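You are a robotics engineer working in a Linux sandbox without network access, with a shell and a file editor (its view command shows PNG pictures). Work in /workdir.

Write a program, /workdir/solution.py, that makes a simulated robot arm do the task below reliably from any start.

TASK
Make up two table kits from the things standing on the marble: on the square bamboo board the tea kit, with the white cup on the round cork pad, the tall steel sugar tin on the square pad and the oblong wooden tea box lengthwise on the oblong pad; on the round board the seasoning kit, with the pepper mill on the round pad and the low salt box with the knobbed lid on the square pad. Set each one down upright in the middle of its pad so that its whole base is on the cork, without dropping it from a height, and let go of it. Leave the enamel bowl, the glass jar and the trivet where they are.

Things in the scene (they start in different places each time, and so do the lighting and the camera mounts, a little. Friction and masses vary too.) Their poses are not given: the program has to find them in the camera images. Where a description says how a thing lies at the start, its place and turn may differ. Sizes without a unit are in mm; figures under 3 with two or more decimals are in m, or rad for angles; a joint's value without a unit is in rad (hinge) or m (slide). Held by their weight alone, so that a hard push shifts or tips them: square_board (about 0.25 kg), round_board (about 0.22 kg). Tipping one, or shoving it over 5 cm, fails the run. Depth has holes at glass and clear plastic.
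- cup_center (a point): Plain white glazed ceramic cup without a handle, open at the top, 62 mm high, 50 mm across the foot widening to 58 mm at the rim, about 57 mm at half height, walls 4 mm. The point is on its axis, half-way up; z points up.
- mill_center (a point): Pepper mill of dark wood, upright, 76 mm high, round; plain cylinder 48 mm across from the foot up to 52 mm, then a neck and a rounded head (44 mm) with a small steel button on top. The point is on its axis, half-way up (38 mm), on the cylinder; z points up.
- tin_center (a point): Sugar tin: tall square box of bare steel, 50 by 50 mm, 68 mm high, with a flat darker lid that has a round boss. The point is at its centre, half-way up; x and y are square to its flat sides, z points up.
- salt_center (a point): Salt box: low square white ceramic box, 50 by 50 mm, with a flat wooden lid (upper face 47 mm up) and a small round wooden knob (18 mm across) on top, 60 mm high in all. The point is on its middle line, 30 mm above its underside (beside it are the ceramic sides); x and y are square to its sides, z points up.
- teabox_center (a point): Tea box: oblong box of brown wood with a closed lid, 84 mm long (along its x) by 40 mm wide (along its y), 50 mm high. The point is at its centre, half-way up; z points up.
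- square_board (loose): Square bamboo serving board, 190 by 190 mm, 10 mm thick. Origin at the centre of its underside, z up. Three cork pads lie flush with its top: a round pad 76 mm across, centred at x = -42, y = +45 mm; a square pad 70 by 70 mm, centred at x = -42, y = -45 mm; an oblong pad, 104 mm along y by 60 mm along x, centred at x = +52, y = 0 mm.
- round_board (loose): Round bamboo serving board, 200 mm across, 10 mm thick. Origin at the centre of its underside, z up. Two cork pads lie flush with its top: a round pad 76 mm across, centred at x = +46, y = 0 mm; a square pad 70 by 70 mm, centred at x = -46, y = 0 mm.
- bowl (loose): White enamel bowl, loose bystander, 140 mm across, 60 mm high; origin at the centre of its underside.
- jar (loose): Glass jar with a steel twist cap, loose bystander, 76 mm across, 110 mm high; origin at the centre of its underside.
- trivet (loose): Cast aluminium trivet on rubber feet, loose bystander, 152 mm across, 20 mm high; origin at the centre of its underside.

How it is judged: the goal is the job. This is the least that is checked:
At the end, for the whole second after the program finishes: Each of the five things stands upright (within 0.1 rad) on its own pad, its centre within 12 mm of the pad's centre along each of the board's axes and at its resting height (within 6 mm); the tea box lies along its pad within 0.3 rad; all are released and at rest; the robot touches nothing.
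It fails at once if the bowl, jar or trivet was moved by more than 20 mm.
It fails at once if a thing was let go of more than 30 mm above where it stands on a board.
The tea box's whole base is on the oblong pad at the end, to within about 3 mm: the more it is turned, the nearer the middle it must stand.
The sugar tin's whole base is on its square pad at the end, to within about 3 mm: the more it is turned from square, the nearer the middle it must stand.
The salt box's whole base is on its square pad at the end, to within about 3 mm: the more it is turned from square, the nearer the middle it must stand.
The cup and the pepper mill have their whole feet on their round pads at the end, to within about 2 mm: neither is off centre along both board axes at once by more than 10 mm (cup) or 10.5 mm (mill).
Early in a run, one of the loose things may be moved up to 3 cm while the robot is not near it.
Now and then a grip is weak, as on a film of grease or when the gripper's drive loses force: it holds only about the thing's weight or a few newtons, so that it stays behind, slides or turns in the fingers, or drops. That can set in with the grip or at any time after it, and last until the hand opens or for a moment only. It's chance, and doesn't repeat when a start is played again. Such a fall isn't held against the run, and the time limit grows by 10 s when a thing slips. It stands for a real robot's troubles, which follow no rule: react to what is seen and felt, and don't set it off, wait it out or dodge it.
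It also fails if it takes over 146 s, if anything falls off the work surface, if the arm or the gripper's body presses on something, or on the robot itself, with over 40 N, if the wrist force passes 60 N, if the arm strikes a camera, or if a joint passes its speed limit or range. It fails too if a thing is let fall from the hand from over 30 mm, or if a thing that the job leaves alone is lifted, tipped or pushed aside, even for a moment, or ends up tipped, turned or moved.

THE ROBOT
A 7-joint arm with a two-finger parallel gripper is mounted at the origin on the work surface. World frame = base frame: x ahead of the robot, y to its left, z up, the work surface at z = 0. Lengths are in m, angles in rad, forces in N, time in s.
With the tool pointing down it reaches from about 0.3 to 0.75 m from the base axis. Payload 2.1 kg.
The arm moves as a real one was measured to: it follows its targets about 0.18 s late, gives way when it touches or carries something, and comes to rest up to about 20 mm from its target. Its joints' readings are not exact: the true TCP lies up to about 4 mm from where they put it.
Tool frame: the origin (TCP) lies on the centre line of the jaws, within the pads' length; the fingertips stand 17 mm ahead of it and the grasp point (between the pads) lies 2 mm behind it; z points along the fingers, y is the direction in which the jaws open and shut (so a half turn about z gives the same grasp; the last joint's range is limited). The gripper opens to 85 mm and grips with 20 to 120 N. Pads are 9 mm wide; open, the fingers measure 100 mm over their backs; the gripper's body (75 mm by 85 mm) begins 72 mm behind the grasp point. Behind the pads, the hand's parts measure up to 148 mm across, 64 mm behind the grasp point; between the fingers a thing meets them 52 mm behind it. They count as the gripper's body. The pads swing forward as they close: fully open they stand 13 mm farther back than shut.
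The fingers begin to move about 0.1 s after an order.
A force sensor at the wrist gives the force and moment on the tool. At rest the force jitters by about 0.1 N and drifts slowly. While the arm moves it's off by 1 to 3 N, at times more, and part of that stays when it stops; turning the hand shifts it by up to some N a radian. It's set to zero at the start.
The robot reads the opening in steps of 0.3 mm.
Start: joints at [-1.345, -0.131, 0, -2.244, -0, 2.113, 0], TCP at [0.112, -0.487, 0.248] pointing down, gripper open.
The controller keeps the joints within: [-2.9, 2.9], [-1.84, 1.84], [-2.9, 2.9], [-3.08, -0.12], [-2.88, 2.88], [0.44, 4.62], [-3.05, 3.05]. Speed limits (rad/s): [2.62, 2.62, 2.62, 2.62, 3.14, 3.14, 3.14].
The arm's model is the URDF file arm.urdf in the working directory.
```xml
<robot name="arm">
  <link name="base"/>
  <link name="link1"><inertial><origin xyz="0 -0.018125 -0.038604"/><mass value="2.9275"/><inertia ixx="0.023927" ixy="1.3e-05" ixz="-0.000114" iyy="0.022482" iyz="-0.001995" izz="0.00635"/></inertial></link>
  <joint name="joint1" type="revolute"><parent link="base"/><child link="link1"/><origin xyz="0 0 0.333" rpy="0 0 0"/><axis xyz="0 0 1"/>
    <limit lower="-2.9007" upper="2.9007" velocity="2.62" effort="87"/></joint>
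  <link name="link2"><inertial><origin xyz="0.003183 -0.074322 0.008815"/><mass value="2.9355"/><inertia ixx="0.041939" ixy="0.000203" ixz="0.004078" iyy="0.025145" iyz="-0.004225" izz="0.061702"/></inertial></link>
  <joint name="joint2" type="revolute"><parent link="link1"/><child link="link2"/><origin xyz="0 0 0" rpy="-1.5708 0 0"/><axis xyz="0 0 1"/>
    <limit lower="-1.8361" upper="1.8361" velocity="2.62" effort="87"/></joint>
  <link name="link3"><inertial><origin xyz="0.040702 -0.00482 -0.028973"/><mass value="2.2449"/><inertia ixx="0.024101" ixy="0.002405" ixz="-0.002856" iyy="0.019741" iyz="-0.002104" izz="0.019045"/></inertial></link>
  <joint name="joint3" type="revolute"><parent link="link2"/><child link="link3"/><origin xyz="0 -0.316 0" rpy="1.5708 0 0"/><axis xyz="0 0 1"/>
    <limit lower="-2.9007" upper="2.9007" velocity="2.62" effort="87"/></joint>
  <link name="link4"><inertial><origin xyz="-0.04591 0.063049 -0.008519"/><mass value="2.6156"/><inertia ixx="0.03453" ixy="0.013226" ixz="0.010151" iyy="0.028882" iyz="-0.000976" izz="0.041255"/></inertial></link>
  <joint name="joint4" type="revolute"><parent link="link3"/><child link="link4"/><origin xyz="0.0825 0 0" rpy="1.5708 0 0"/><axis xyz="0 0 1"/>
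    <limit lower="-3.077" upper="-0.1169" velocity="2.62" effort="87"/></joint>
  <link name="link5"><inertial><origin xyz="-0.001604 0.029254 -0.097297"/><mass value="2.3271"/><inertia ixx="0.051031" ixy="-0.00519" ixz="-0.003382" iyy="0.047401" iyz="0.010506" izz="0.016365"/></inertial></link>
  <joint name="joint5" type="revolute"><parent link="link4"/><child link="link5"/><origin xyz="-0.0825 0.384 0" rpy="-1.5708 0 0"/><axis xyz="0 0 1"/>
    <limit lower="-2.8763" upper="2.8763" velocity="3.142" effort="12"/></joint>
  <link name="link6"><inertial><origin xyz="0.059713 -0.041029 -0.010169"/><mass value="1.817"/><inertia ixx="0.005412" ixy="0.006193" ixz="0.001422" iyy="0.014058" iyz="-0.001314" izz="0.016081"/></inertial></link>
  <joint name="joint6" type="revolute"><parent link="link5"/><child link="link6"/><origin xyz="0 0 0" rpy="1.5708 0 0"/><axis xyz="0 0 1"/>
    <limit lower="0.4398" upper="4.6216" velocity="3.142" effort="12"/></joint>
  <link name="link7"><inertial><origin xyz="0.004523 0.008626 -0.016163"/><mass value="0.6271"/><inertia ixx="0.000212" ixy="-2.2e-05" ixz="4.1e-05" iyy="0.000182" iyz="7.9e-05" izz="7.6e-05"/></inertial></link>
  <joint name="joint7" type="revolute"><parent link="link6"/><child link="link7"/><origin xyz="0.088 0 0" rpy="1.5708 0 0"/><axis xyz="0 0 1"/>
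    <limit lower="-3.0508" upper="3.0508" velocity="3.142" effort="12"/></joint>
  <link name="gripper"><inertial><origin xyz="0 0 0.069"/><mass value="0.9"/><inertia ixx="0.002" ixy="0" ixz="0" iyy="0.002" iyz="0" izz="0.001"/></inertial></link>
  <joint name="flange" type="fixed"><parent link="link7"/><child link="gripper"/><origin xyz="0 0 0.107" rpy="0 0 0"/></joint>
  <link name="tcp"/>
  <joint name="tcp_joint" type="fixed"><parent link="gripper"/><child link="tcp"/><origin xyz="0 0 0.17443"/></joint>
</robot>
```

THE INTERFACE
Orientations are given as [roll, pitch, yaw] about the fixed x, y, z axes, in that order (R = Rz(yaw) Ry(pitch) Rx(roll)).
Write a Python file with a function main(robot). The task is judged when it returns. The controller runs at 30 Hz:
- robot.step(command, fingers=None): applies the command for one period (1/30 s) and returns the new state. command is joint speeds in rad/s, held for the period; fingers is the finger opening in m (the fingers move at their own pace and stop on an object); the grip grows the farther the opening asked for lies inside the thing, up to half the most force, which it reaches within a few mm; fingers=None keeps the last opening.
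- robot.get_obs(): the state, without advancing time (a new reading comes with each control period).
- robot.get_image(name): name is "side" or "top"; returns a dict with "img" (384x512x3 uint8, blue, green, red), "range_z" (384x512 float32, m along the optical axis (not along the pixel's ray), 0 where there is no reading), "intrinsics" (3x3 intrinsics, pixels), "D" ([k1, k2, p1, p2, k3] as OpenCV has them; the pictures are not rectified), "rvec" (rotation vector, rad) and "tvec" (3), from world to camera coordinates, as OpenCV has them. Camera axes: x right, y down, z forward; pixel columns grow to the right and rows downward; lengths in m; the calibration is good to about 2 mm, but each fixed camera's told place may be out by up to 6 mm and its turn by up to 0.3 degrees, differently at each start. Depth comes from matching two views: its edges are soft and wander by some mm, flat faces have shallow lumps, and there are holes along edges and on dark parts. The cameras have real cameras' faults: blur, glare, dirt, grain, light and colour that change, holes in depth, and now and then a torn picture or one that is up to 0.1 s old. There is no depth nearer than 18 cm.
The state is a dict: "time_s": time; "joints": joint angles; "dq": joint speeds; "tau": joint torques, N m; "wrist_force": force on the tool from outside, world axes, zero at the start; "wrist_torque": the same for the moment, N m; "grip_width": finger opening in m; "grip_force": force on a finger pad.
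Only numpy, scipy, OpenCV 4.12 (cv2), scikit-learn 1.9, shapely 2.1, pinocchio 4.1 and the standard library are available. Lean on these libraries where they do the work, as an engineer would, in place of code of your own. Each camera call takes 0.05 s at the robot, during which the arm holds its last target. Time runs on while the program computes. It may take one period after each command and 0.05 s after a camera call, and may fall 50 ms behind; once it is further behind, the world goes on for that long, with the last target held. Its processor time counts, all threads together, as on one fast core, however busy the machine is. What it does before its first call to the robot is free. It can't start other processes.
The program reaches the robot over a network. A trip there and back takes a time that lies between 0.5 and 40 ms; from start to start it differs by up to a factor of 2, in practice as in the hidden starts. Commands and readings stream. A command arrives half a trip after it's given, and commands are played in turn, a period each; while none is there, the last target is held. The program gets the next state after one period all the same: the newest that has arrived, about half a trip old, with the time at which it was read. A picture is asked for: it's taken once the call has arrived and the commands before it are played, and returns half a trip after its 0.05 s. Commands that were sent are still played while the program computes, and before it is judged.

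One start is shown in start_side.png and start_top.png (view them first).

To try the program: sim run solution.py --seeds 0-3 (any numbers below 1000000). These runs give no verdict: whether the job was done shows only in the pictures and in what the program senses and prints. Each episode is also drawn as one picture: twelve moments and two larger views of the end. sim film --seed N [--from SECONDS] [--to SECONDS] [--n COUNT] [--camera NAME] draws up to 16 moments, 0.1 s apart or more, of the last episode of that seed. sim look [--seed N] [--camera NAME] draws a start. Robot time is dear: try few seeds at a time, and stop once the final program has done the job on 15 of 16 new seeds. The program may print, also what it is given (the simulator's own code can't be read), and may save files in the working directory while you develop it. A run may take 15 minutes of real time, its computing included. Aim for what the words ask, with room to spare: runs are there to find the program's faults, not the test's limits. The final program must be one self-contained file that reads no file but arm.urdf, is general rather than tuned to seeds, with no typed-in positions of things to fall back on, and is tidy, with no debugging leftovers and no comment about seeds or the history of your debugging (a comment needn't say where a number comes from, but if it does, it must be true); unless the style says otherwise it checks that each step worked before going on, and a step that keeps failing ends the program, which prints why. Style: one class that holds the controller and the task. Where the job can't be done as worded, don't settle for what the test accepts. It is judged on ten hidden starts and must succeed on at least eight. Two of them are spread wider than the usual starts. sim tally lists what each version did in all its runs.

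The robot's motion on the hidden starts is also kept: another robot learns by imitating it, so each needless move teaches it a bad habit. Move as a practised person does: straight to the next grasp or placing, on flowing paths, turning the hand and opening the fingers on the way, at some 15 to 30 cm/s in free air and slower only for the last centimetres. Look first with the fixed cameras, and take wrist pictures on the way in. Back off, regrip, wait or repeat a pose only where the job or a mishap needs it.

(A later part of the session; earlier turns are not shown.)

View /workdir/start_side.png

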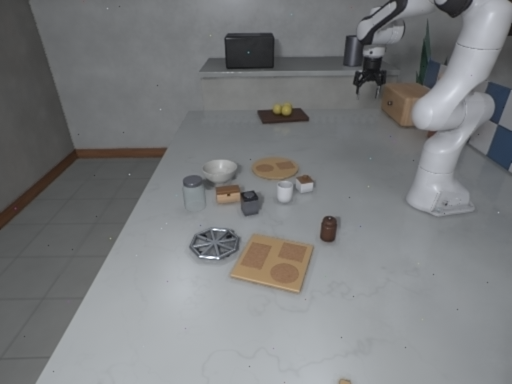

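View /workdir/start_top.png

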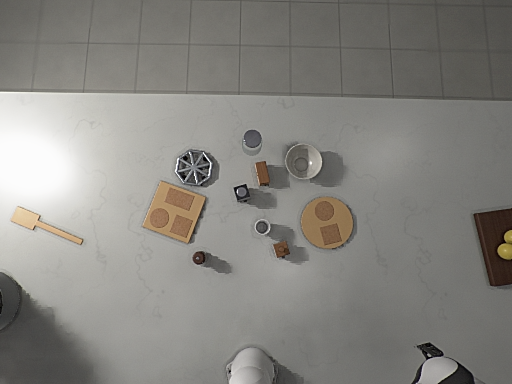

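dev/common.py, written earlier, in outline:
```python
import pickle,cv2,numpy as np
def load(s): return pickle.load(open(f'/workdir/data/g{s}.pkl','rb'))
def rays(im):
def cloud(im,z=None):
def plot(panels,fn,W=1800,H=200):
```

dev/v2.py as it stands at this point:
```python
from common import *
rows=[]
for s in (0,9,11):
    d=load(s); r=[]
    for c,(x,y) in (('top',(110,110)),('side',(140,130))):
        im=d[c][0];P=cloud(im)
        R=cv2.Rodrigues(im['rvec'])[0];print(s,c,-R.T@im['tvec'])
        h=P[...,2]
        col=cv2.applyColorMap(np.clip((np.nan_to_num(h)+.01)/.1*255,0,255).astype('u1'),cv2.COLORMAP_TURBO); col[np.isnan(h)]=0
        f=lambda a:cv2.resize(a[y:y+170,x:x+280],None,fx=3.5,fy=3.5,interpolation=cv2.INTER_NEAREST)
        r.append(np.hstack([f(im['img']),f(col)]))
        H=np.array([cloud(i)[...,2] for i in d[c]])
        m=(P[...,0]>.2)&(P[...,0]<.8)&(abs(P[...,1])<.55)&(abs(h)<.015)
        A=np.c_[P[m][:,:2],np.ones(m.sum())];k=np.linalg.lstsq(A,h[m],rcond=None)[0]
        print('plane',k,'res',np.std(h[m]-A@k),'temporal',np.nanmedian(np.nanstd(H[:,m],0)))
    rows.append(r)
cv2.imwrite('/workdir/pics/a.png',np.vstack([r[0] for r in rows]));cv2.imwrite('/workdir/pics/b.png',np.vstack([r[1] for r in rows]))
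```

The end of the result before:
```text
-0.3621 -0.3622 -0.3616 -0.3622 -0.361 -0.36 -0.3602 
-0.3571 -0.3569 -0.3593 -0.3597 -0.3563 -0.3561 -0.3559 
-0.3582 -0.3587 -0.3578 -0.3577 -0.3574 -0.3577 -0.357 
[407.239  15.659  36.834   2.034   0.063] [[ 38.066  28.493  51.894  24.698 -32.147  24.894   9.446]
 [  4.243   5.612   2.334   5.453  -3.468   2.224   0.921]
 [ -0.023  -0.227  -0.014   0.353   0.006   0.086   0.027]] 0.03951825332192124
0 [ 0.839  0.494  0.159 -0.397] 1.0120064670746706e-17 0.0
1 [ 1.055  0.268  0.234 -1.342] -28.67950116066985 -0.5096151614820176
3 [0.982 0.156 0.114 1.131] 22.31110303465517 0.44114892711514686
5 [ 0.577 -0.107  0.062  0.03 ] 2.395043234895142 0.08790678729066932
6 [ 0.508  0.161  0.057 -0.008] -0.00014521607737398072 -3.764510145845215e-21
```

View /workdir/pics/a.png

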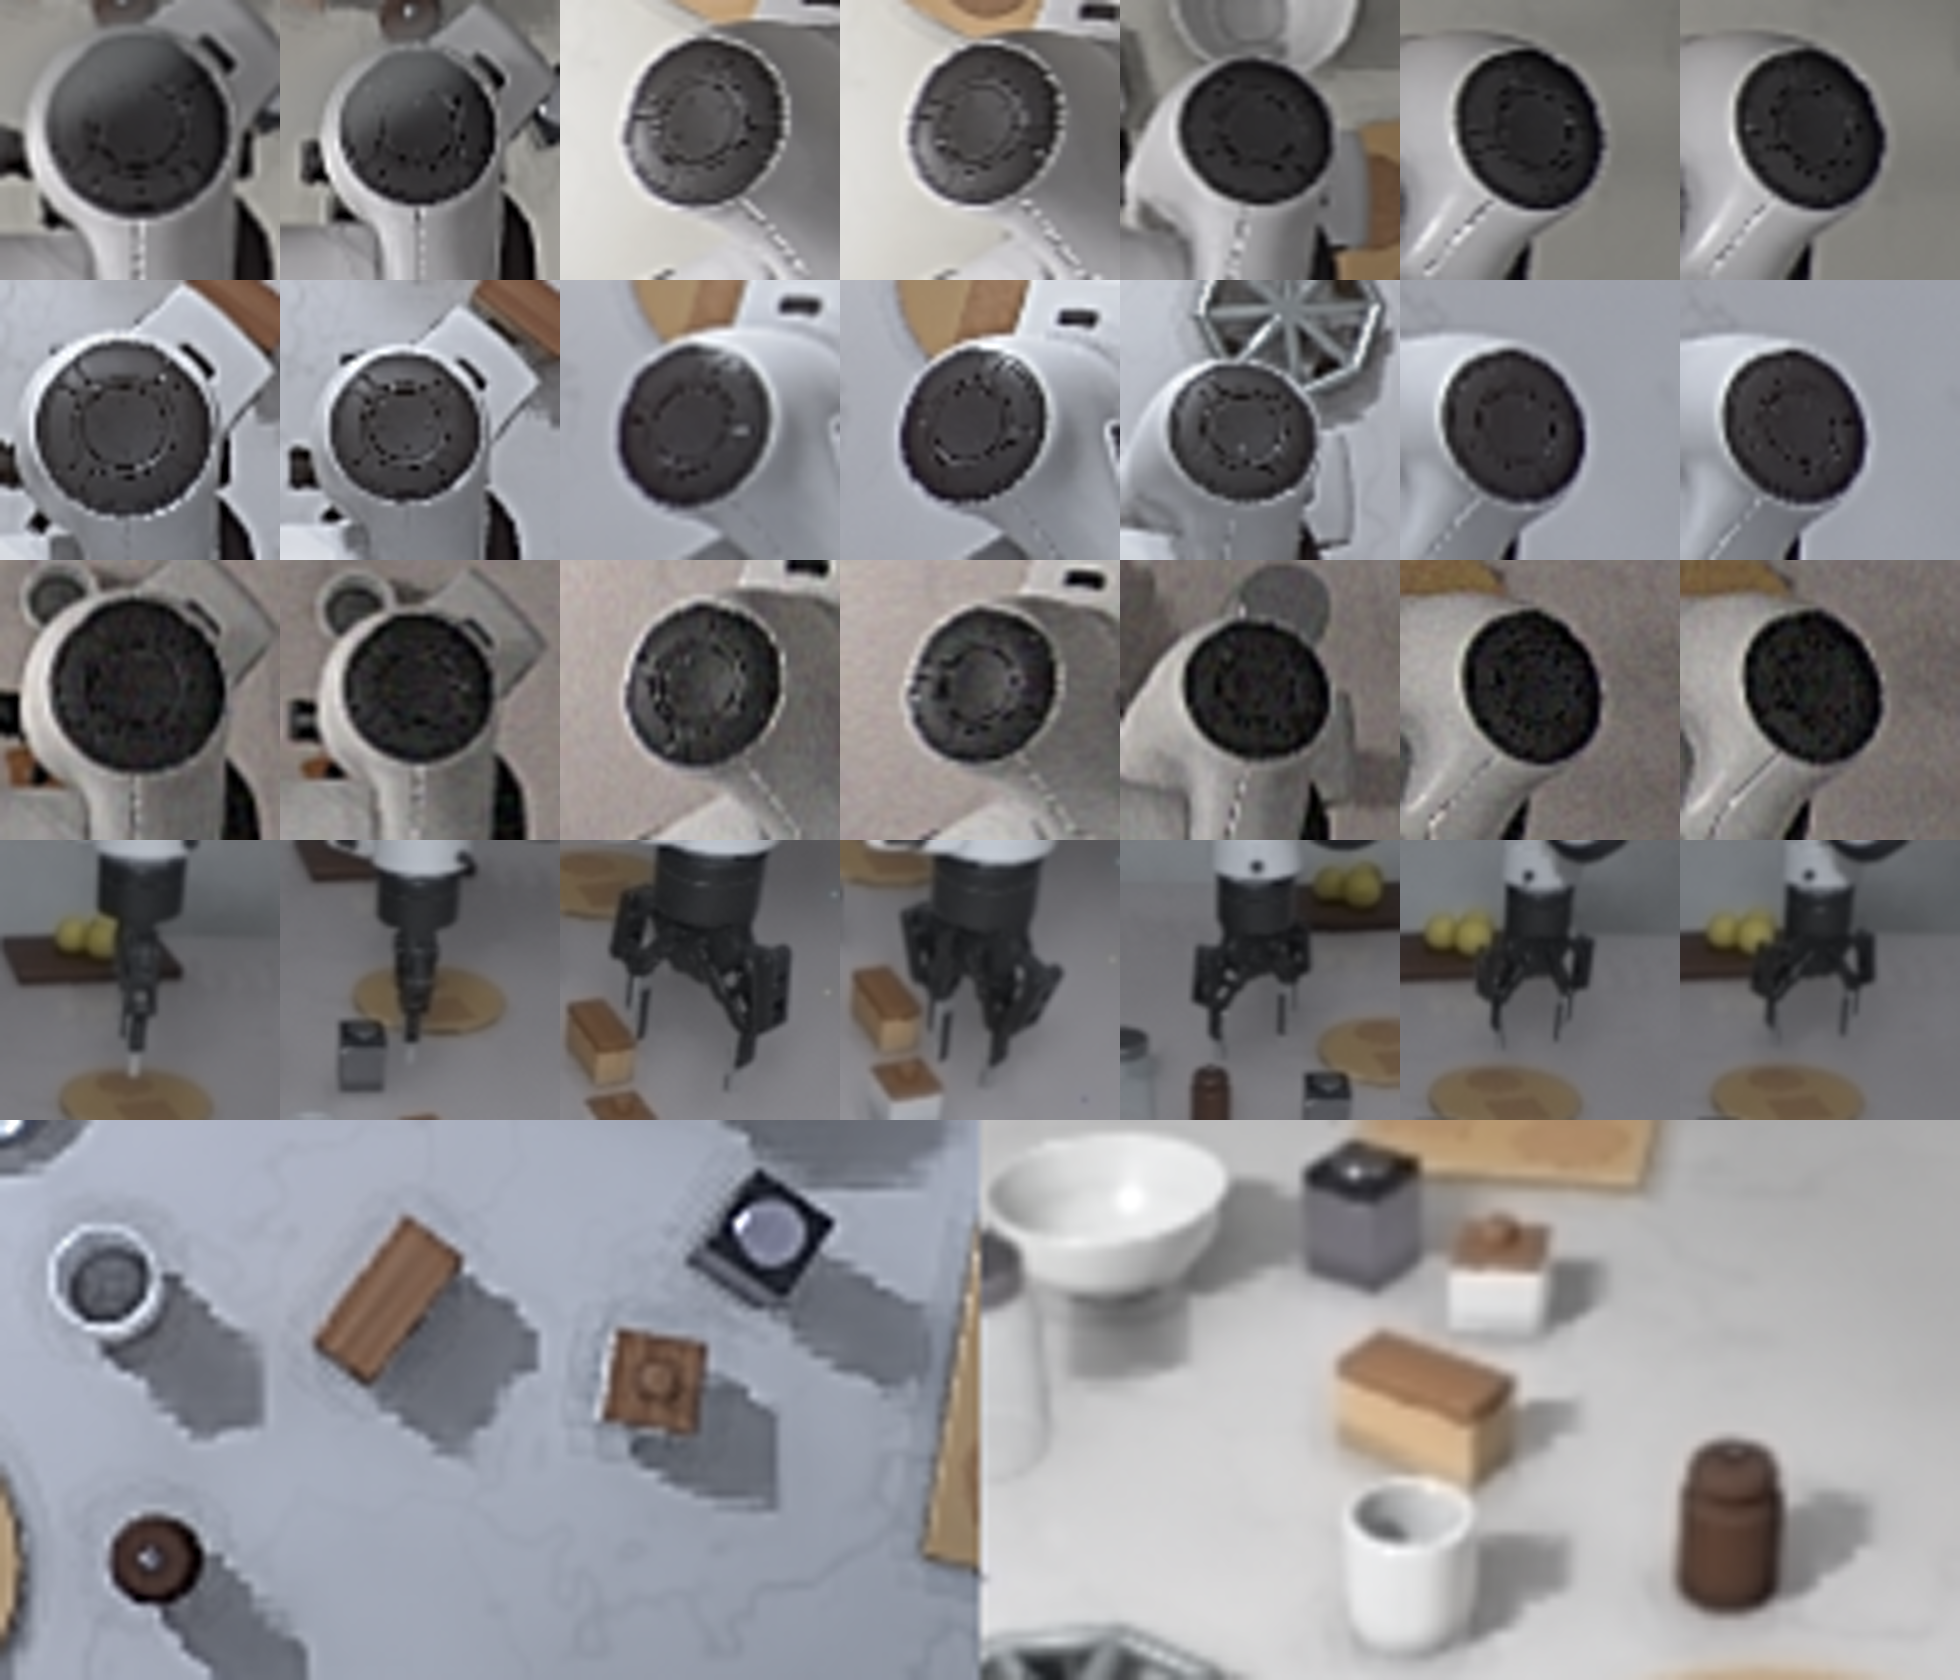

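```bash
cd /workdir; mkdir -p src; cat > src/a_head.py <<'E'
"""Make up the tea kit and the seasoning kit: five things onto the cork pads of two boards.

The top camera's depth finds the things and its colour edges fix their poses. The dark cap
of the wrist, seen in the same pictures, ties the camera to the arm. Pictures are taken
while the fingers close or open, so the scene is kept up to date without extra stops.
"""
from collections import deque
from itertools import permutations, product
from types import SimpleNamespace

import cv2
import numpy as np
import pinocchio as pin
from numpy.lib.stride_tricks import sliding_window_view
from scipy import ndimage
from scipy.interpolate import BSpline

DT = 1 / 30
UP = np.array([0.0, 0.0, 1.0])

# Colours as (warmth, lightness), both relative to the marble.
WHITE, STEEL, DARK_STEEL = (0.0, 1.0), (0.0, 0.75), (0.0, 0.25)
PALE_WOOD, WOOD, DARK_WOOD = (0.2, 0.9), (0.22, 0.6), (0.18, 0.3)

# An outline is (radius,) or (half length, half width). A thing's origin is the centre of its
# base. parts: (outline, bottom, top, colour), the body first; no colour makes a hollow.
# edges: what shows from above, each the hull of some (outline, height).
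# turns: how many ways round it fits its pad, 0 if it is round. grip: TCP height to hold it at.
THINGS = {
    "cup": dict(
        parts=[((0.029,), 0.015, 0.062, WHITE), ((0.026,), 0.0, 0.015, WHITE),
               ((0.023,), 0.006, 0.062, None)],
        edges=[[((0.029,), 0.062)], [((0.025,), 0.062)]],
        foot=(0.025,), turns=0, grip=0.042, board="square board", pad=0),
    "sugar tin": dict(
        parts=[((0.025, 0.025), 0.0, 0.065, STEEL), ((0.025, 0.025), 0.058, 0.065, DARK_STEEL),
               ((0.017,), 0.065, 0.068, WHITE)],
        edges=[[((0.025, 0.025), 0.064)], [((0.017,), 0.067)]],
        foot=(0.025, 0.025), turns=4, grip=0.040, board="square board", pad=1),
    "tea box": dict(
        parts=[((0.042, 0.020), 0.0, 0.050, PALE_WOOD), ((0.042, 0.020), 0.040, 0.050, WOOD)],
        edges=[[((0.042, 0.020), 0.050), ((0.042, 0.020), 0.040)]],
        foot=(0.042, 0.020), turns=2, grip=0.032, board="square board", pad=2),
    "pepper mill": dict(
        parts=[((0.024,), 0.0, 0.052, DARK_WOOD), ((0.018,), 0.052, 0.058, DARK_WOOD),
               ((0.021,), 0.058, 0.068, DARK_WOOD), ((0.013,), 0.068, 0.076, DARK_WOOD)],
        edges=[[((0.024,), 0.0), ((0.024,), 0.052), ((0.022,), 0.064)]],
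        foot=(0.024,), turns=0, grip=0.038, board="round board", pad=0),
    "salt box": dict(
        parts=[((0.025, 0.025), 0.0, 0.047, WHITE), ((0.025, 0.025), 0.042, 0.047, WOOD),
               ((0.009,), 0.047, 0.060, WOOD)],
        edges=[[((0.024, 0.024), 0.046)]],
        foot=(0.025, 0.025), turns=4, grip=0.030, board="round board", pad=1),
}
# pads: (outline, x, y)
BOARDS = {
    "square board": dict(outline=(0.095, 0.095), pads=[
        ((0.038,), -0.042, 0.045), ((0.035, 0.035), -0.042, -0.045), ((0.030, 0.052), 0.052, 0.0)]),
    "round board": dict(outline=(0.100,), pads=[
        ((0.038,), 0.046, 0.0), ((0.035, 0.035), -0.046, 0.0)]),
}
BOARD_TOP = 0.010

# The map: a grid over the part of the work surface that the arm can reach, and a border.
CELL = 0.004
MAP_ORIGIN = np.array([0.16, -0.68])
MAP_SHAPE = (190, 340)
PATCH = 14                  # half width of a thing's template, in cells
ARM_HEIGHT = 0.135          # whatever is higher than this is the arm
MAX_MISFIT = 0.3            # of a template: 0 is a perfect match, 1 is bare marble

# The wrist's dark cap in the frame of link 6, fitted to pictures of the arm.
CAP_CENTRE = np.array([0.088, 0.072, 0.0])
CAP_TILT = 0.2
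CAP_RADIUS = 0.0335

# The arm follows its targets through springs and dampers, in the joints and at the flange,
# against dry friction and a small weight that it does not compensate.
JOINT_STIFFNESS = np.array([40.0, 30.0, 50.0, 25.0, 35.0, 25.0, 10.0])
JOINT_DAMPING = np.array([4.5, 6.0, 5.0, 5.4, 3.0, 2.1, 1.1])
FLANGE_STIFFNESS = np.repeat([400.0, 15.0], 3)
FLANGE_DAMPING = np.repeat([37.0, 2.0], 3)
FRICTION = np.array([0.8, 1.0, 0.7, 0.95, 0.6, 0.57, 0.5])
SAG_FORCE = 2.0

CRUISE_SPEED = 0.28
TOUCH_SPEED = 0.025
TURN_SPEED = 1.3
ACCELERATION = 0.8
MAX_OPENING = 0.085
MAX_TRIES = 5


def turn_z(angle):
    return pin.rpy.rpyToMatrix(0.0, 0.0, float(angle))


def transform(pose, points):
    return points @ pose.rotation.T + pose.translation


def shifted(pose, shift):
    return pin.SE3(pose.rotation, pose.translation + shift)


def angle_between(a, b):
    return np.linalg.norm(pin.log3(a.rotation.T @ b.rotation))


def ring(outline, z, x=0.0, y=0.0):
    """Points along an outline at height z."""
    if len(outline) == 1:
        angles = np.arange(24) * np.pi / 12
        unit = np.c_[np.cos(angles), np.sin(angles)]
    else:
        unit = np.array([p for p in product(np.linspace(-1, 1, 5), repeat=2) if max(map(abs, p)) == 1])
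    return np.c_[unit * outline + (x, y), np.full(len(unit), z)]


def outside(outline, points):
    """How far points lie outside an outline, seen along z; negative inside."""
    if len(outline) == 1:
        return np.hypot(points[..., 0], points[..., 1]) - outline[0]
    return np.maximum(abs(points[..., 0]) - outline[0], abs(points[..., 1]) - outline[1])


def grow(mask, cells):
    disc = cv2.getStructuringElement(cv2.MORPH_ELLIPSE, (2 * cells + 1,) * 2)
    return cv2.dilate(mask.astype(np.uint8), disc) > 0


class KitMaker:
    """The controller and the task. Poses of things and boards are kept as the camera sees
    them; camera_error() gives the shift from there to where the arm's readings put them."""

    def __init__(self, robot):
        cv2.setNumThreads(1)
        self.robot = robot
        self.model = pin.buildModelFromUrdf("arm.urdf")
        self.data = self.model.createData()

        self.cells = np.dstack([*np.indices(MAP_SHAPE), np.zeros(MAP_SHAPE)]) * CELL + (*MAP_ORIGIN, 0)
        self.cells = self.cells.astype(np.float32)
        self.boards = {name: SimpleNamespace(name=name, pose=None, in_view=0.0, **spec)
                       for name, spec in BOARDS.items()}
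        self.things = [self.make_thing(name, spec) for name, spec in THINGS.items()]
        self.camera = None
        self.cap_sightings = []
        self.clutter = np.zeros(MAP_SHAPE, np.float32)
        self.clutter_layers = []

        self.state = robot.get_obs()
        joints = np.array(self.state["joints"])
        self.home = self.frame_pose(joints)
        self.target = joints.copy()
        self.reference = deque([joints] * 5, maxlen=5)
        self.friction = np.zeros(7)
        self.trim = np.zeros(7)
        self.opening = MAX_OPENING
        self.forces = deque([self.state["wrist_force"][2]] * 18, maxlen=18)

E
cat > src/b_see.py <<'E'
    # ------------------------------------------------------------------ models of the things

    def make_thing(self, name, spec):
        thing = SimpleNamespace(name=name, pose=None, seen=False, upset=False, tries=0, **spec)
        solids = [part for part in thing.parts if part[3]]
        thing.outline = thing.parts[0][0]
        thing.height = max(part[2] for part in solids)
        thing.centre = UP * (thing.parts[0][2] if thing.turns else thing.height) / 2
        thing.hull = np.vstack([ring(outline, z) for outline, *ends, _ in solids
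                                for z in ends if len(outline) == len(thing.outline)])
        quarter = np.pi / 2
        fallen = [(0, quarter, 1), (0, 2 * quarter, thing.turns)] + [(quarter, 0, 1)] * (thing.turns == 2)
        thing.standing_looks = self.make_templates(thing, [(0, 0, thing.turns)])
        thing.all_looks = self.make_templates(thing, [(0, 0, thing.turns)] + fallen)
        return thing

    @staticmethod
    def make_templates(thing, rests):
        """The map (height, warmth, lightness) around a thing for each (roll, pitch, turns) it
        can rest in, at every 10 degrees of yaw."""
        size, fine = 2 * PATCH + 1, 4
        across = (np.arange(size * fine) - (size * fine - 1) / 2) * CELL / fine
        levels = np.arange(0.0005, 0.09, 0.001)
        voxels = np.stack(np.meshgrid(across, across, levels, indexing="ij"), -1)
        poses, maps, weights = [], [], []
        for roll, pitch, turns in rests:
            rotation = pin.rpy.rpyToMatrix(roll, pitch, 0)
            rest = pin.SE3(rotation, -rotation @ thing.centre)
            rest = shifted(rest, -UP * transform(rest, thing.hull)[:, 2].min())
            local = transform(rest.inverse(), voxels)
            labels = np.zeros(voxels.shape[:3], int)
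            for i, (outline, bottom, top, colour) in enumerate(thing.parts, 1):
                inside = (outside(outline, local) < 0) & (local[..., 2] > bottom) & (local[..., 2] < top)
                labels[inside] = i if colour else 0
            highest = ((labels > 0) * levels).argmax(2)
            palette = np.array([WHITE] + [part[3] or WHITE for part in thing.parts])
            colours = palette[np.take_along_axis(labels, highest[..., None], 2)[..., 0]]
            picture = np.dstack([levels[highest], colours]).astype(np.float32)
            for yaw in range(0, 360 // turns if turns else 1, 10):
                turned = ndimage.rotate(picture, yaw, reshape=False, order=1, mode="nearest")
                small = cv2.resize(turned, (size, size), interpolation=cv2.INTER_AREA)
                body = small[..., 0] > 0.015
                poses.append(pin.SE3(turn_z(np.radians(yaw)), np.zeros(3)) * rest)
                maps.append(cv2.GaussianBlur(small, (0, 0), 0.8))
                weights.append(np.dstack([grow(ndimage.binary_fill_holes(body), 3),
                                          body * 0.08 ** 2, body * 0.025 ** 2]))
        maps, weights = (np.float32(a).transpose(3, 1, 2, 0).reshape(3, size ** 2, -1) for a in (maps, weights))
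        return SimpleNamespace(poses=poses, weights=weights, weighted=weights * maps,
                               squares=(weights * maps ** 2).sum(0), bulk=weights[0] * maps[0] ** 2)

    # ------------------------------------------------------------------------------ pictures

    def set_up_camera(self, shot, depth):
        """Take over the calibration, and level it and scale its depth on the work surface."""
        pixels = np.indices(depth.shape, np.float32)[::-1].reshape(2, -1).T
        flat = cv2.undistortPoints(pixels[:, None], shot["intrinsics"], shot["D"]).reshape(*depth.shape, 2)
        rotation = cv2.Rodrigues(shot["rvec"])[0].T
        place = -rotation @ shot["tvec"]
        rays = cv2.transform(np.dstack([flat, np.ones_like(depth)]), rotation)
        points = (rays * depth[..., None])[::3, ::3].reshape(-1, 3) + place
        points = points[self.on_map(points) & (abs(points[:, 2]) < 0.03)]
        terms = np.c_[points[:, :2] - place[:2], np.ones(len(points))]
        plane = np.array([0, 0, np.median(points[:, 2])])
        for band in (0.010, 0.007, 0.006, 0.006, 0.006):
            near = abs(terms @ plane - points[:, 2]) < band
            plane = np.linalg.lstsq(terms[near], points[near, 2], rcond=None)[0]
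        level = pin.exp3(np.array([-plane[1], plane[0], 0.0]))
        rays = cv2.transform(rays, level * place[2] / (place[2] - plane[2]))
        mapped = self.on_map(place - rays * (place[2] / rays[..., 2:]))
        window = ndimage.find_objects(mapped.astype(int))[0]
        self.camera = SimpleNamespace(pose=pin.SE3(level @ rotation, place), rays=rays[window], window=window,
                                      intrinsics=shot["intrinsics"], distortion=shot["D"])

    @staticmethod
    def on_map(points):
        i, j = ((points[..., k] - MAP_ORIGIN[k]) / CELL for k in (0, 1))
        return (i > 0) & (i < MAP_SHAPE[0] - 1) & (j > 0) & (j < MAP_SHAPE[1] - 1)

    @staticmethod
    def cell_of(points):
        return tuple(np.clip(np.rint((points[..., k] - MAP_ORIGIN[k]) / CELL).astype(int), 0, MAP_SHAPE[k] - 1)
                     for k in (0, 1))

    def footprint(self, points):
        mask = np.zeros(MAP_SHAPE, np.uint8)
        corners = np.int32((points[:, :2] - MAP_ORIGIN)[:, ::-1] / CELL * 16)
        return cv2.fillConvexPoly(mask, cv2.convexHull(corners.copy()), 1, shift=4) > 0

    def project(self, points):
        local = transform(self.camera.pose.inverse(), points)
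        return cv2.projectPoints(local, np.zeros(3), np.zeros(3),
                                 self.camera.intrinsics, self.camera.distortion)[0][:, 0]

    def take_view(self, count):
        """Merge some pictures into one, and lay that out as a map of height and colour."""
        shots = [self.robot.get_image("top") for _ in range(count)]
        images = np.array([shot["img"] for shot in shots])
        image = images.sum(0, dtype=np.float32)
        # Leaving out each pixel's extremes gets rid of a torn picture.
        image = (image - images.min(0) - images.max(0)) / (count - 2) if count > 2 else image / count
        depths = np.array([shot["range_z"] for shot in shots])
        depth = depths.sum(0) / np.maximum((depths > 0).sum(0, dtype=np.float32), 1)
        if self.camera is None:
            self.set_up_camera(shots[0], depth)

        window = self.camera.window
        points = self.camera.rays * depth[window][..., None] + np.float32(self.camera.pose.translation)
        heights = np.zeros_like(depth)
        heights[window] = np.where(depth[window] > 0, points[..., 2], 0)
        arm = heights > ARM_HEIGHT
        hand = self.hand_pose().translation
        if hand[2] < ARM_HEIGHT + 0.02:
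            arm[window] |= (outside((0.07,), points - hand) < 0) & (heights[window] > max(0.025, hand[2] - 0.03))
        arm = grow(arm, 3)
        good = (depth[window] > 0) & ~arm[window] & self.on_map(points)
        points, colours = points[good], image[window][good]
        index = np.ravel_multi_index(self.cell_of(points), MAP_SHAPE)
        hits, *sums = (cv2.GaussianBlur(np.float32(np.bincount(index, values, np.prod(MAP_SHAPE))).reshape(MAP_SHAPE),
                                        (3, 3), 0.55) for values in (None, points[:, 2], *colours.T))
        height, *bgr = (total / np.maximum(hits, 1e-6) for total in sums)
        known = hits > 0.05
        marble = known & (abs(height) < 0.005)
        blue, green, red = (channel / np.median(channel[marble][::7]) for channel in bgr)
        grey = (blue + green + red) / 3
        ambient = cv2.blur(grey * marble + 1e-3, (61, 61)) / cv2.blur(np.float32(marble) + 1e-3, (61, 61))
        opponents = np.array([[0.33, 0.33, 0.33], [-0.8, 0.0, 0.8], [0.6, -1.2, 0.6]])
        return SimpleNamespace(
            image=cv2.transform(np.sqrt(image + 10), opponents), pixel_heights=heights, arm=arm, known=known,
            hidden=grow(~grow(known, 4), 4), height=height,
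            warmth=(red - blue) / (3 * grey + 0.1), lightness=np.minimum(grey / ambient, 1.1))

    # ------------------------------------------------------------------------ fitting poses

    def trace(self, contours):
        """Points a pixel apart along each contour's hull in the picture, and their normals."""
        points, normals = [], []
        for contour in contours:
            pixels = self.project(contour)
            hull = cv2.convexHull(np.float32(pixels), returnPoints=False).ravel()
            hull = np.r_[hull, hull[0]]
            sides = np.diff(pixels[hull], axis=0)
            lengths = np.linalg.norm(sides, axis=1)
            along = np.r_[0, np.cumsum(lengths)]
            at = np.arange(0.5, along[-1])
            side = np.searchsorted(along, at) - 1
            points.append(np.column_stack([np.interp(at, along, c) for c in contour[hull].T]))
            normals.append(sides[side, ::-1] * (1, -1) / lengths[side, None])
        return np.vstack(points), np.vstack(normals)

    def fit_edges(self, view, pose, contours, reach, swing, blocked=None):
        """Slide a pose by up to reach and turn it by up to swing until its contours lie on
        colour edges. Returns the pose, the edges' strength and the share of them in view."""
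        offsets = np.linspace(-8, 8, 65)
        for scale in (1.0, 0.25):
            points, normals = self.trace([transform(pose, contour) for contour in contours])
            pivot = points.mean(0)
            pixels = self.project(points)
            free = np.ones(len(points), bool)
            if blocked is not None:
                free = ~ndimage.map_coordinates(blocked, pixels.T[::-1], order=0, cval=True)
            if free.mean() < 0.2:
                return pose, 0.0, 0.0
            points, normals, pixels = points[free], normals[free], pixels[free]
            probes = np.float32(pixels[:, None] + normals[:, None] * offsets[:, None])
            profiles = cv2.remap(view.image, probes, None, cv2.INTER_LINEAR, borderMode=cv2.BORDER_REPLICATE)
            slopes = cv2.Sobel(cv2.GaussianBlur(profiles, (0, 0), 2.0, sigmaY=1.2), -1, 1, 0)
            strength = ((slopes ** 2).sum(2) + 0.1) ** 0.3
            motions = [(1, 0, 0), (0, 1, 0), np.cross(UP, points - pivot)]
            flow = np.float32([((self.project(points + 1e-3 * np.asarray(m)) - pixels) * normals).sum(1) * 1e3
                               for m in motions])
            steps = np.linspace(-scale, scale, 9)
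            moves = np.float32(list(product(steps * reach, steps * reach, steps * swing if swing else [0])))
            columns = moves @ flow * 4 + 32
            rows = np.broadcast_to(np.arange(len(points), dtype=np.float32), columns.shape).copy()
            scores = cv2.remap(strength, columns, rows, cv2.INTER_LINEAR).mean(1)
            x, y, yaw = moves[scores.argmax()]
            pose = pin.SE3(turn_z(yaw), pivot + (x, y, 0) - turn_z(yaw) @ pivot) * pose
        return pose, scores.max(), free.mean()

    def find_board(self, view, board):
        """Place a board by its colour and thickness, then by its own and its pads' edges."""
        evidence = np.clip(view.warmth / 0.1, 0, 1) + np.clip(view.height / BOARD_TOP, 0, 1) - 1
        evidence = cv2.pyrDown(evidence * (view.known & (view.height < 0.022)))
        evidence -= 0.5 * cv2.pyrDown(np.float32((view.warmth < 0.02) & (view.height > 0.005) & (view.height < 0.022)))
        grid = np.dstack([*np.mgrid[-18:19, -18:19], np.zeros((37, 37))]) * 2 * CELL
        square = len(board.outline) == 2
        yaws = np.radians(np.arange(0, 90 if square else 1, 9))
        distances = [outside(board.outline, grid @ turn_z(yaw)) for yaw in yaws]
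        scores = np.array([cv2.filter2D(evidence, -1, np.clip(-d / CELL, -1, 1) * (d < 0.016)) for d in distances])
        places = self.cells[::2, ::2].astype(float)
        if board.pose is not None:
            scores[:, outside((0.05,), places - board.pose.translation) > 0] = -np.inf
        k, i, j = np.unravel_index(scores.argmax(), scores.shape)
        if board.pose is None and scores.max() < 100:
            return

        contours = [ring(board.outline, BOARD_TOP)] + [ring(pad, BOARD_TOP, x, y) for pad, x, y in board.pads]
        blocked = grow((view.pixel_heights > 0.026) | view.arm, 2)
        starts = [pin.SE3(turn_z(yaws[k] + yaw), places[i, j])
                  for yaw in np.radians(np.arange(0, 360, 90 if square else 20))]
        if board.pose is not None:
            moved = np.linalg.norm(places[i, j] - board.pose.translation) > 0.008
            starts = [board.pose] + [pose for pose in starts if moved and angle_between(pose, board.pose) < 0.7]
        pose, _, in_view = max((self.fit_edges(view, start, contours, 0.008, 0.16, blocked) for start in starts),
                               key=lambda fit: fit[1])
        changed = board.pose is None or abs(transform(pose, contours[0])
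                                            - transform(board.pose, contours[0])).max() > 0.003
        if in_view > (0.35 if changed else board.in_view):
            board.pose, board.in_view = pose, in_view

    def find_things(self, view, height, things):
        """Match the things' templates to the map, the best match first. A thing whose place is
        hidden is taken to be still there; one that is gone from its place loses its pose."""
        unclear = grow(view.hidden, 8)
        free = (cv2.blur(height, (15, 15)) > 0.011) & ~unclear
        sought = []
        for thing in things:
            thing.in_view = False
            if thing.pose is not None and (grow(self.footprint(transform(thing.pose, thing.hull)), 3)
                                           & view.hidden).any():
                free &= outside((0.04,), self.cells - thing.pose.act(thing.centre)) > 0
            else:
                sought.append(thing)
        places = self.cells[free].astype(float)
        known, *layers = (
            sliding_window_view(np.pad(np.float32(layer), PATCH), (2 * PATCH + 1,) * 2)[free]
            .reshape(len(places), (2 * PATCH + 1) ** 2)
            for layer in (view.known, *(a * view.known for a in (height, view.warmth, view.lightness))))
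        squares = [layer ** 2 for layer in layers]
        matches = []
        for thing in sought:
            looks = thing.all_looks if thing.upset else thing.standing_looks
            misfit = known @ looks.squares + sum(
                squares[k] @ looks.weights[k] - 2 * (layers[k] @ looks.weighted[k]) for k in range(3))
            misfit /= known @ looks.bulk + 1e-9
            if thing.pose is not None:
                misfit[outside((0.05,), places - thing.pose.act(thing.centre)) > 0] += MAX_MISFIT
            matches.append(SimpleNamespace(thing=thing, poses=looks.poses, misfit=misfit))
        while matches:
            matches.sort(key=lambda m: -m.misfit.min(initial=np.inf))
            match = matches.pop()
            thing = match.thing
            thing.misfit = match.misfit.min(initial=np.inf)
            if thing.misfit > MAX_MISFIT:
                thing.upset = thing.upset or thing.pose is not None
                thing.last_place = thing.last_place if thing.pose is None else thing.pose.translation.copy()
                thing.pose, thing.seen = None, False
                continue
            i, k = np.unravel_index(match.misfit.argmin(), match.misfit.shape)
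            pose = shifted(match.poses[k], places[i] + UP * self.floor_at(places[i]))
            standing = pose.rotation[2, 2] > 0.9
            contours = [np.vstack([ring(*r) for r in edge]) for edge in thing.edges] if standing else [thing.hull]
            swing = 0.0 if standing and not thing.turns else 0.3 if standing and thing.turns == 4 else 0.16
            thing.pose = self.fit_edges(view, pose, contours, 0.006, swing, view.arm)[0]
            thing.seen = thing.in_view = True
            for other in matches:
                other.misfit[outside((0.04,), places - places[i]) < 0] = np.inf

    def floor_at(self, point):
        on_board = any(outside(b.outline, b.pose.actInv(point)) < 0 for b in self.boards.values())
        return BOARD_TOP if on_board else 0.0

    def map_clutter(self, view, height):
        """Remember all else that stands about, as distance maps for three heights."""
        self.clutter[view.known] = height[view.known]
        for thing in self.things:
            if thing.pose is not None:
                self.clutter[grow(self.footprint(transform(thing.pose, thing.hull)), 3)] = 0
        self.clutter_layers = []
        for seen_above, top in ((0.011, 0.022), (0.032, 0.064), (0.075, 0.115)):
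            _, labels, stats, _ = cv2.connectedComponentsWithStats(np.uint8(self.clutter > seen_above))
            solid = (labels > 0) & (stats[:, cv2.CC_STAT_AREA] > 40)[labels]
            distance = cv2.distanceTransform(np.uint8(~solid), cv2.DIST_L2, 5)
            self.clutter_layers.append((np.minimum(distance, 100) * CELL - CELL, top))

    def sight_cap(self, view):
        """Note how far from its place by the joints' readings the camera sees the wrist's cap."""
        mount = pin.SE3(pin.rpy.rpyToMatrix(-np.pi / 2, 0, CAP_TILT), CAP_CENTRE)
        expected = self.frame_pose(self.state["joints"], "link6") * mount
        towards = self.camera.pose.translation - expected.translation
        if expected.rotation[:, 2] @ towards > 0.7 * np.linalg.norm(towards):
            start = shifted(expected, self.camera_error(expected.translation))
            found, strength, _ = self.fit_edges(view, start, [ring((CAP_RADIUS,), 0.0)], 0.012, 0.0)
            if strength > 1.5:
                self.cap_sightings.append((expected.translation.copy(), found.translation - expected.translation))

    def camera_error(self, point):
        """Where the camera sees a point less where the arm reads it; near sightings count most."""
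        if not self.cap_sightings:
            return np.zeros(3)
        places, errors = np.array(self.cap_sightings).transpose(1, 0, 2)
        return np.average(errors, axis=0, weights=1 / (0.15 ** 2 + ((places - point)[:, :2] ** 2).sum(1)))

    def read_scene(self, view, held=None):
        for board in self.boards.values():
            self.find_board(view, board)
        if any(board.pose is None for board in self.boards.values()):
            return
        height = view.height.copy()
        for board in self.boards.values():
            height[self.footprint(transform(board.pose, ring(board.outline, 0.0))) & view.known] -= BOARD_TOP
        self.find_things(view, height, [thing for thing in self.things if thing is not held])
        self.map_clutter(view, height)

E
cat > src/c_move.py <<'E'
    def frame_pose(self, joints, frame="tcp"):
        pin.framesForwardKinematics(self.model, self.data, np.asarray(joints))
        return self.data.oMf[self.model.getFrameId(frame)].copy()
    def hand_pose(self):
        return self.frame_pose(self.state['joints'])
E
sed -i 's/pose=None, seen=False, upset=False, tries=0, \*\*spec)/pose=None, last_place=None, seen=False, in_view=False,\n                                upset=False, tries=0, **spec)/' src/b_see.py
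cat > dev/off.py <<'E'
import os;os.environ['OMP_NUM_THREADS']=os.environ['OPENBLAS_NUM_THREADS']='1'
import sys,time,copy;sys.path.insert(0,'/workdir')
from common import *
import solution as S
class Fake:
    def set(s,obs,ims): s.obs=obs;s.ims=ims;s.i=-1;return s
    def get_obs(s): return s.obs
    def get_image(s,c): s.i+=1;return s.ims[s.i%len(s.ims)]
_c={};_mk=S.KitMaker.make_thing
def mk(self,n,sp):
    if n not in _c:_c[n]=_mk(self,n,sp)
    return copy.copy(_c[n])
S.KitMaker.make_thing=mk
def tile(k,img,pose,contours,px=30,out=150):
    c=k.project(S.transform(pose,np.vstack(contours))).mean(0);z=out/px
    a=cv2.warpAffine(img,np.array([[z,0,out/2-z*c[0]],[0,z,out/2-z*c[1]]]),(out,out),flags=cv2.INTER_CUBIC)
    P,_=k.trace([S.transform(pose,x) for x in contours])
    for p in (k.project(P)[::2]-c)*z+out/2: cv2.circle(a,tuple(np.int32(p*8)),5,(0,255,0),-1,cv2.LINE_AA,3)
    return a
def tiles(k,img,out=130):
    r=[]
    for t in k.things:
        if t.pose is None: r.append(np.zeros((out,out,3),'u1'));continue
        r.append(tile(k,img,t.pose,[np.vstack([S.ring(*x) for x in e]) for e in t.edges] if t.pose.rotation[2,2]>.9 else [t.hull,S.ring((.004,),t.height+.006)],out=out))
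    for b in k.boards.values(): r.append(tile(k,img,b.pose,[S.ring(b.outline,.01)]+[S.ring(p,.01,x,y) for p,x,y in b.pads],72,out))
    return np.hstack(r)
if __name__=='__main__':
    rows=[]
    for s in range(16):
        d=load(s);k=S.KitMaker(Fake().set(d['obs'],d['top']))
        t0=time.process_time();v=k.take_view(3);t1=time.process_time();k.read_scene(v);t2=time.process_time()
        A=[x.pose for x in k.things+list(k.boards.values())];mf=[round(float(t.misfit),2) for t in k.things]
        rows.append(tiles(k,d['top'][0]['img']))
        v=k.take_view(1);t3=time.process_time();k.read_scene(v);t4=time.process_time()
        B=[x.pose for x in k.things+list(k.boards.values())]
        print(s,np.round([t1-t0,t2-t1,t3-t2,t4-t3],2),mf,[None if a is None or b is None else '%.1f/%.1f'%(np.linalg.norm(a.translation-b.translation)*1e3,np.degrees(S.angle_between(a,b))) for a,b in zip(A,B)])
    cv2.imwrite('pics/a.png',np.hstack([np.vstack(rows[:8]),np.vstack(rows[8:])]))
E
cat src/*.py > solution.py; time python3 dev/off.py
```

View /workdir/pics/a.png

```text
0 [0.03 0.27 0.02 0.13] [0.27, 0.08, 0.17, 0.09, 0.09] ['0.0/0.0', '0.4/1.1', '0.0/0.0', '0.5/0.0', '0.4/0.3', '0.0/0.0', '0.0/0.0']
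1 [0.04 0.26 0.02 0.11] [0.28, 0.06, 0.07, 0.05, 0.1] ['0.0/0.0', '0.0/0.0', '0.1/0.8', '0.0/0.0', '0.0/0.0', '0.0/0.0', '0.0/0.0']
2 [0.04 0.3  0.02 0.15] [0.21, 0.11, 0.04, 0.09, 0.08] ['0.8/0.0', '0.4/0.0', '0.8/0.8', '0.0/0.0', '0.4/0.0', '0.0/0.0', '0.0/0.0']
3 [0.04 0.3  0.02 0.14] [0.15, 0.09, 0.06, 0.09, 0.06] ['0.0/0.0', '0.0/0.0', '0.1/0.3', '0.0/0.0', '0.8/0.3', '0.0/0.0', '0.0/0.0']
4 [0.04 0.3  0.02 0.13] [0.2, 0.1, 0.06, 0.05, 0.05] ['0.0/0.0', '0.1/0.0', '0.5/0.3', '0.0/0.0', '0.0/0.0', '0.0/0.0', '0.0/0.0']
5 [0.04 0.3  0.02 0.14] [0.15, 0.09, 0.05, 0.05, 0.07] ['0.0/0.0', '0.0/1.4', '0.0/0.0', '0.0/0.0', '0.0/0.0', '0.0/0.0', '0.0/0.0']
6 [0.04 0.32 0.02 0.14] [0.17, 0.08, 0.09, 0.04, 0.06] ['0.8/0.0', '0.5/0.0', '0.0/0.0', '0.5/0.0', '0.8/0.0', '0.0/0.0', '0.0/0.0']
7 [0.03 0.26 0.02 0.13] [0.17, 0.07, 0.05, 0.08, 0.06] ['0.8/0.0', '0.0/0.0', '0.2/0.6', '0.0/0.0', '0.0/0.0', '0.0/0.0', '0.0/0.0']
8 [0.03 0.31 0.02 0.14] [0.22, 0.07, 0.05, 0.08, 0.06] ['0.6/0.0', '0.2/0.0', '0.3/0.6', '0.0/0.0', '0.0/1.4', '0.0/0.0', '0.0/0.0']
9 [0.04 0.28 0.02 0.09] [0.2, 0.04, 0.05, 0.06, 0.04] ['0.0/0.0', '0.0/0.0', '0.4/0.6', '0.7/0.0', '0.0/0.0', '0.0/0.0', '0.0/0.0']
10 [0.04 0.28 0.02 0.14] [0.16, 0.04, 0.05, 0.08, 0.06] ['0.0/0.0', '0.0/1.4', '0.4/0.0', '0.0/0.0', '0.1/1.1', '0.0/0.0', '0.0/0.0']
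11 [0.03 0.26 0.02 0.1 ] [0.19, 0.06, 0.07, 0.08, 0.04] ['3.9/0.0', '0.4/1.1', '0.5/0.0', '0.0/0.0', '0.8/1.1', '0.0/0.0', '0.0/0.0']
12 [0.04 0.26 0.02 0.14] [0.24, 0.05, 0.04, 0.06, 0.05] ['4.6/0.0', '0.4/1.1', '0.0/0.0', '0.2/0.0', '0.0/0.0', '0.0/0.0', '0.0/0.0']
13 [0.04 0.3  0.02 0.15] [0.18, 0.06, 0.06, 0.06, 0.07] ['0.0/0.0', '0.4/0.7', '0.8/0.0', '0.8/0.0', '0.0/0.0', '0.0/0.0', '0.0/0.0']
14 [0.04 0.28 0.02 0.13] [0.3, 0.03, 0.05, 0.05, 0.07] [None, '0.0/0.0', '0.0/0.0', '0.8/0.0', '0.4/3.6', '0.0/0.0', '0.0/0.0']
15 [0.03 0.26 0.02 0.13] [0.25, 0.09, 0.04, 0.07, 0.07] ['0.5/0.0', '0.5/0.0', '0.4/0.6', '0.0/0.0', '0.3/0.0', '0.0/0.0', '0.0/0.0']

real	0m10.470s
user	0m9.205s
sys	0m0.874s
```

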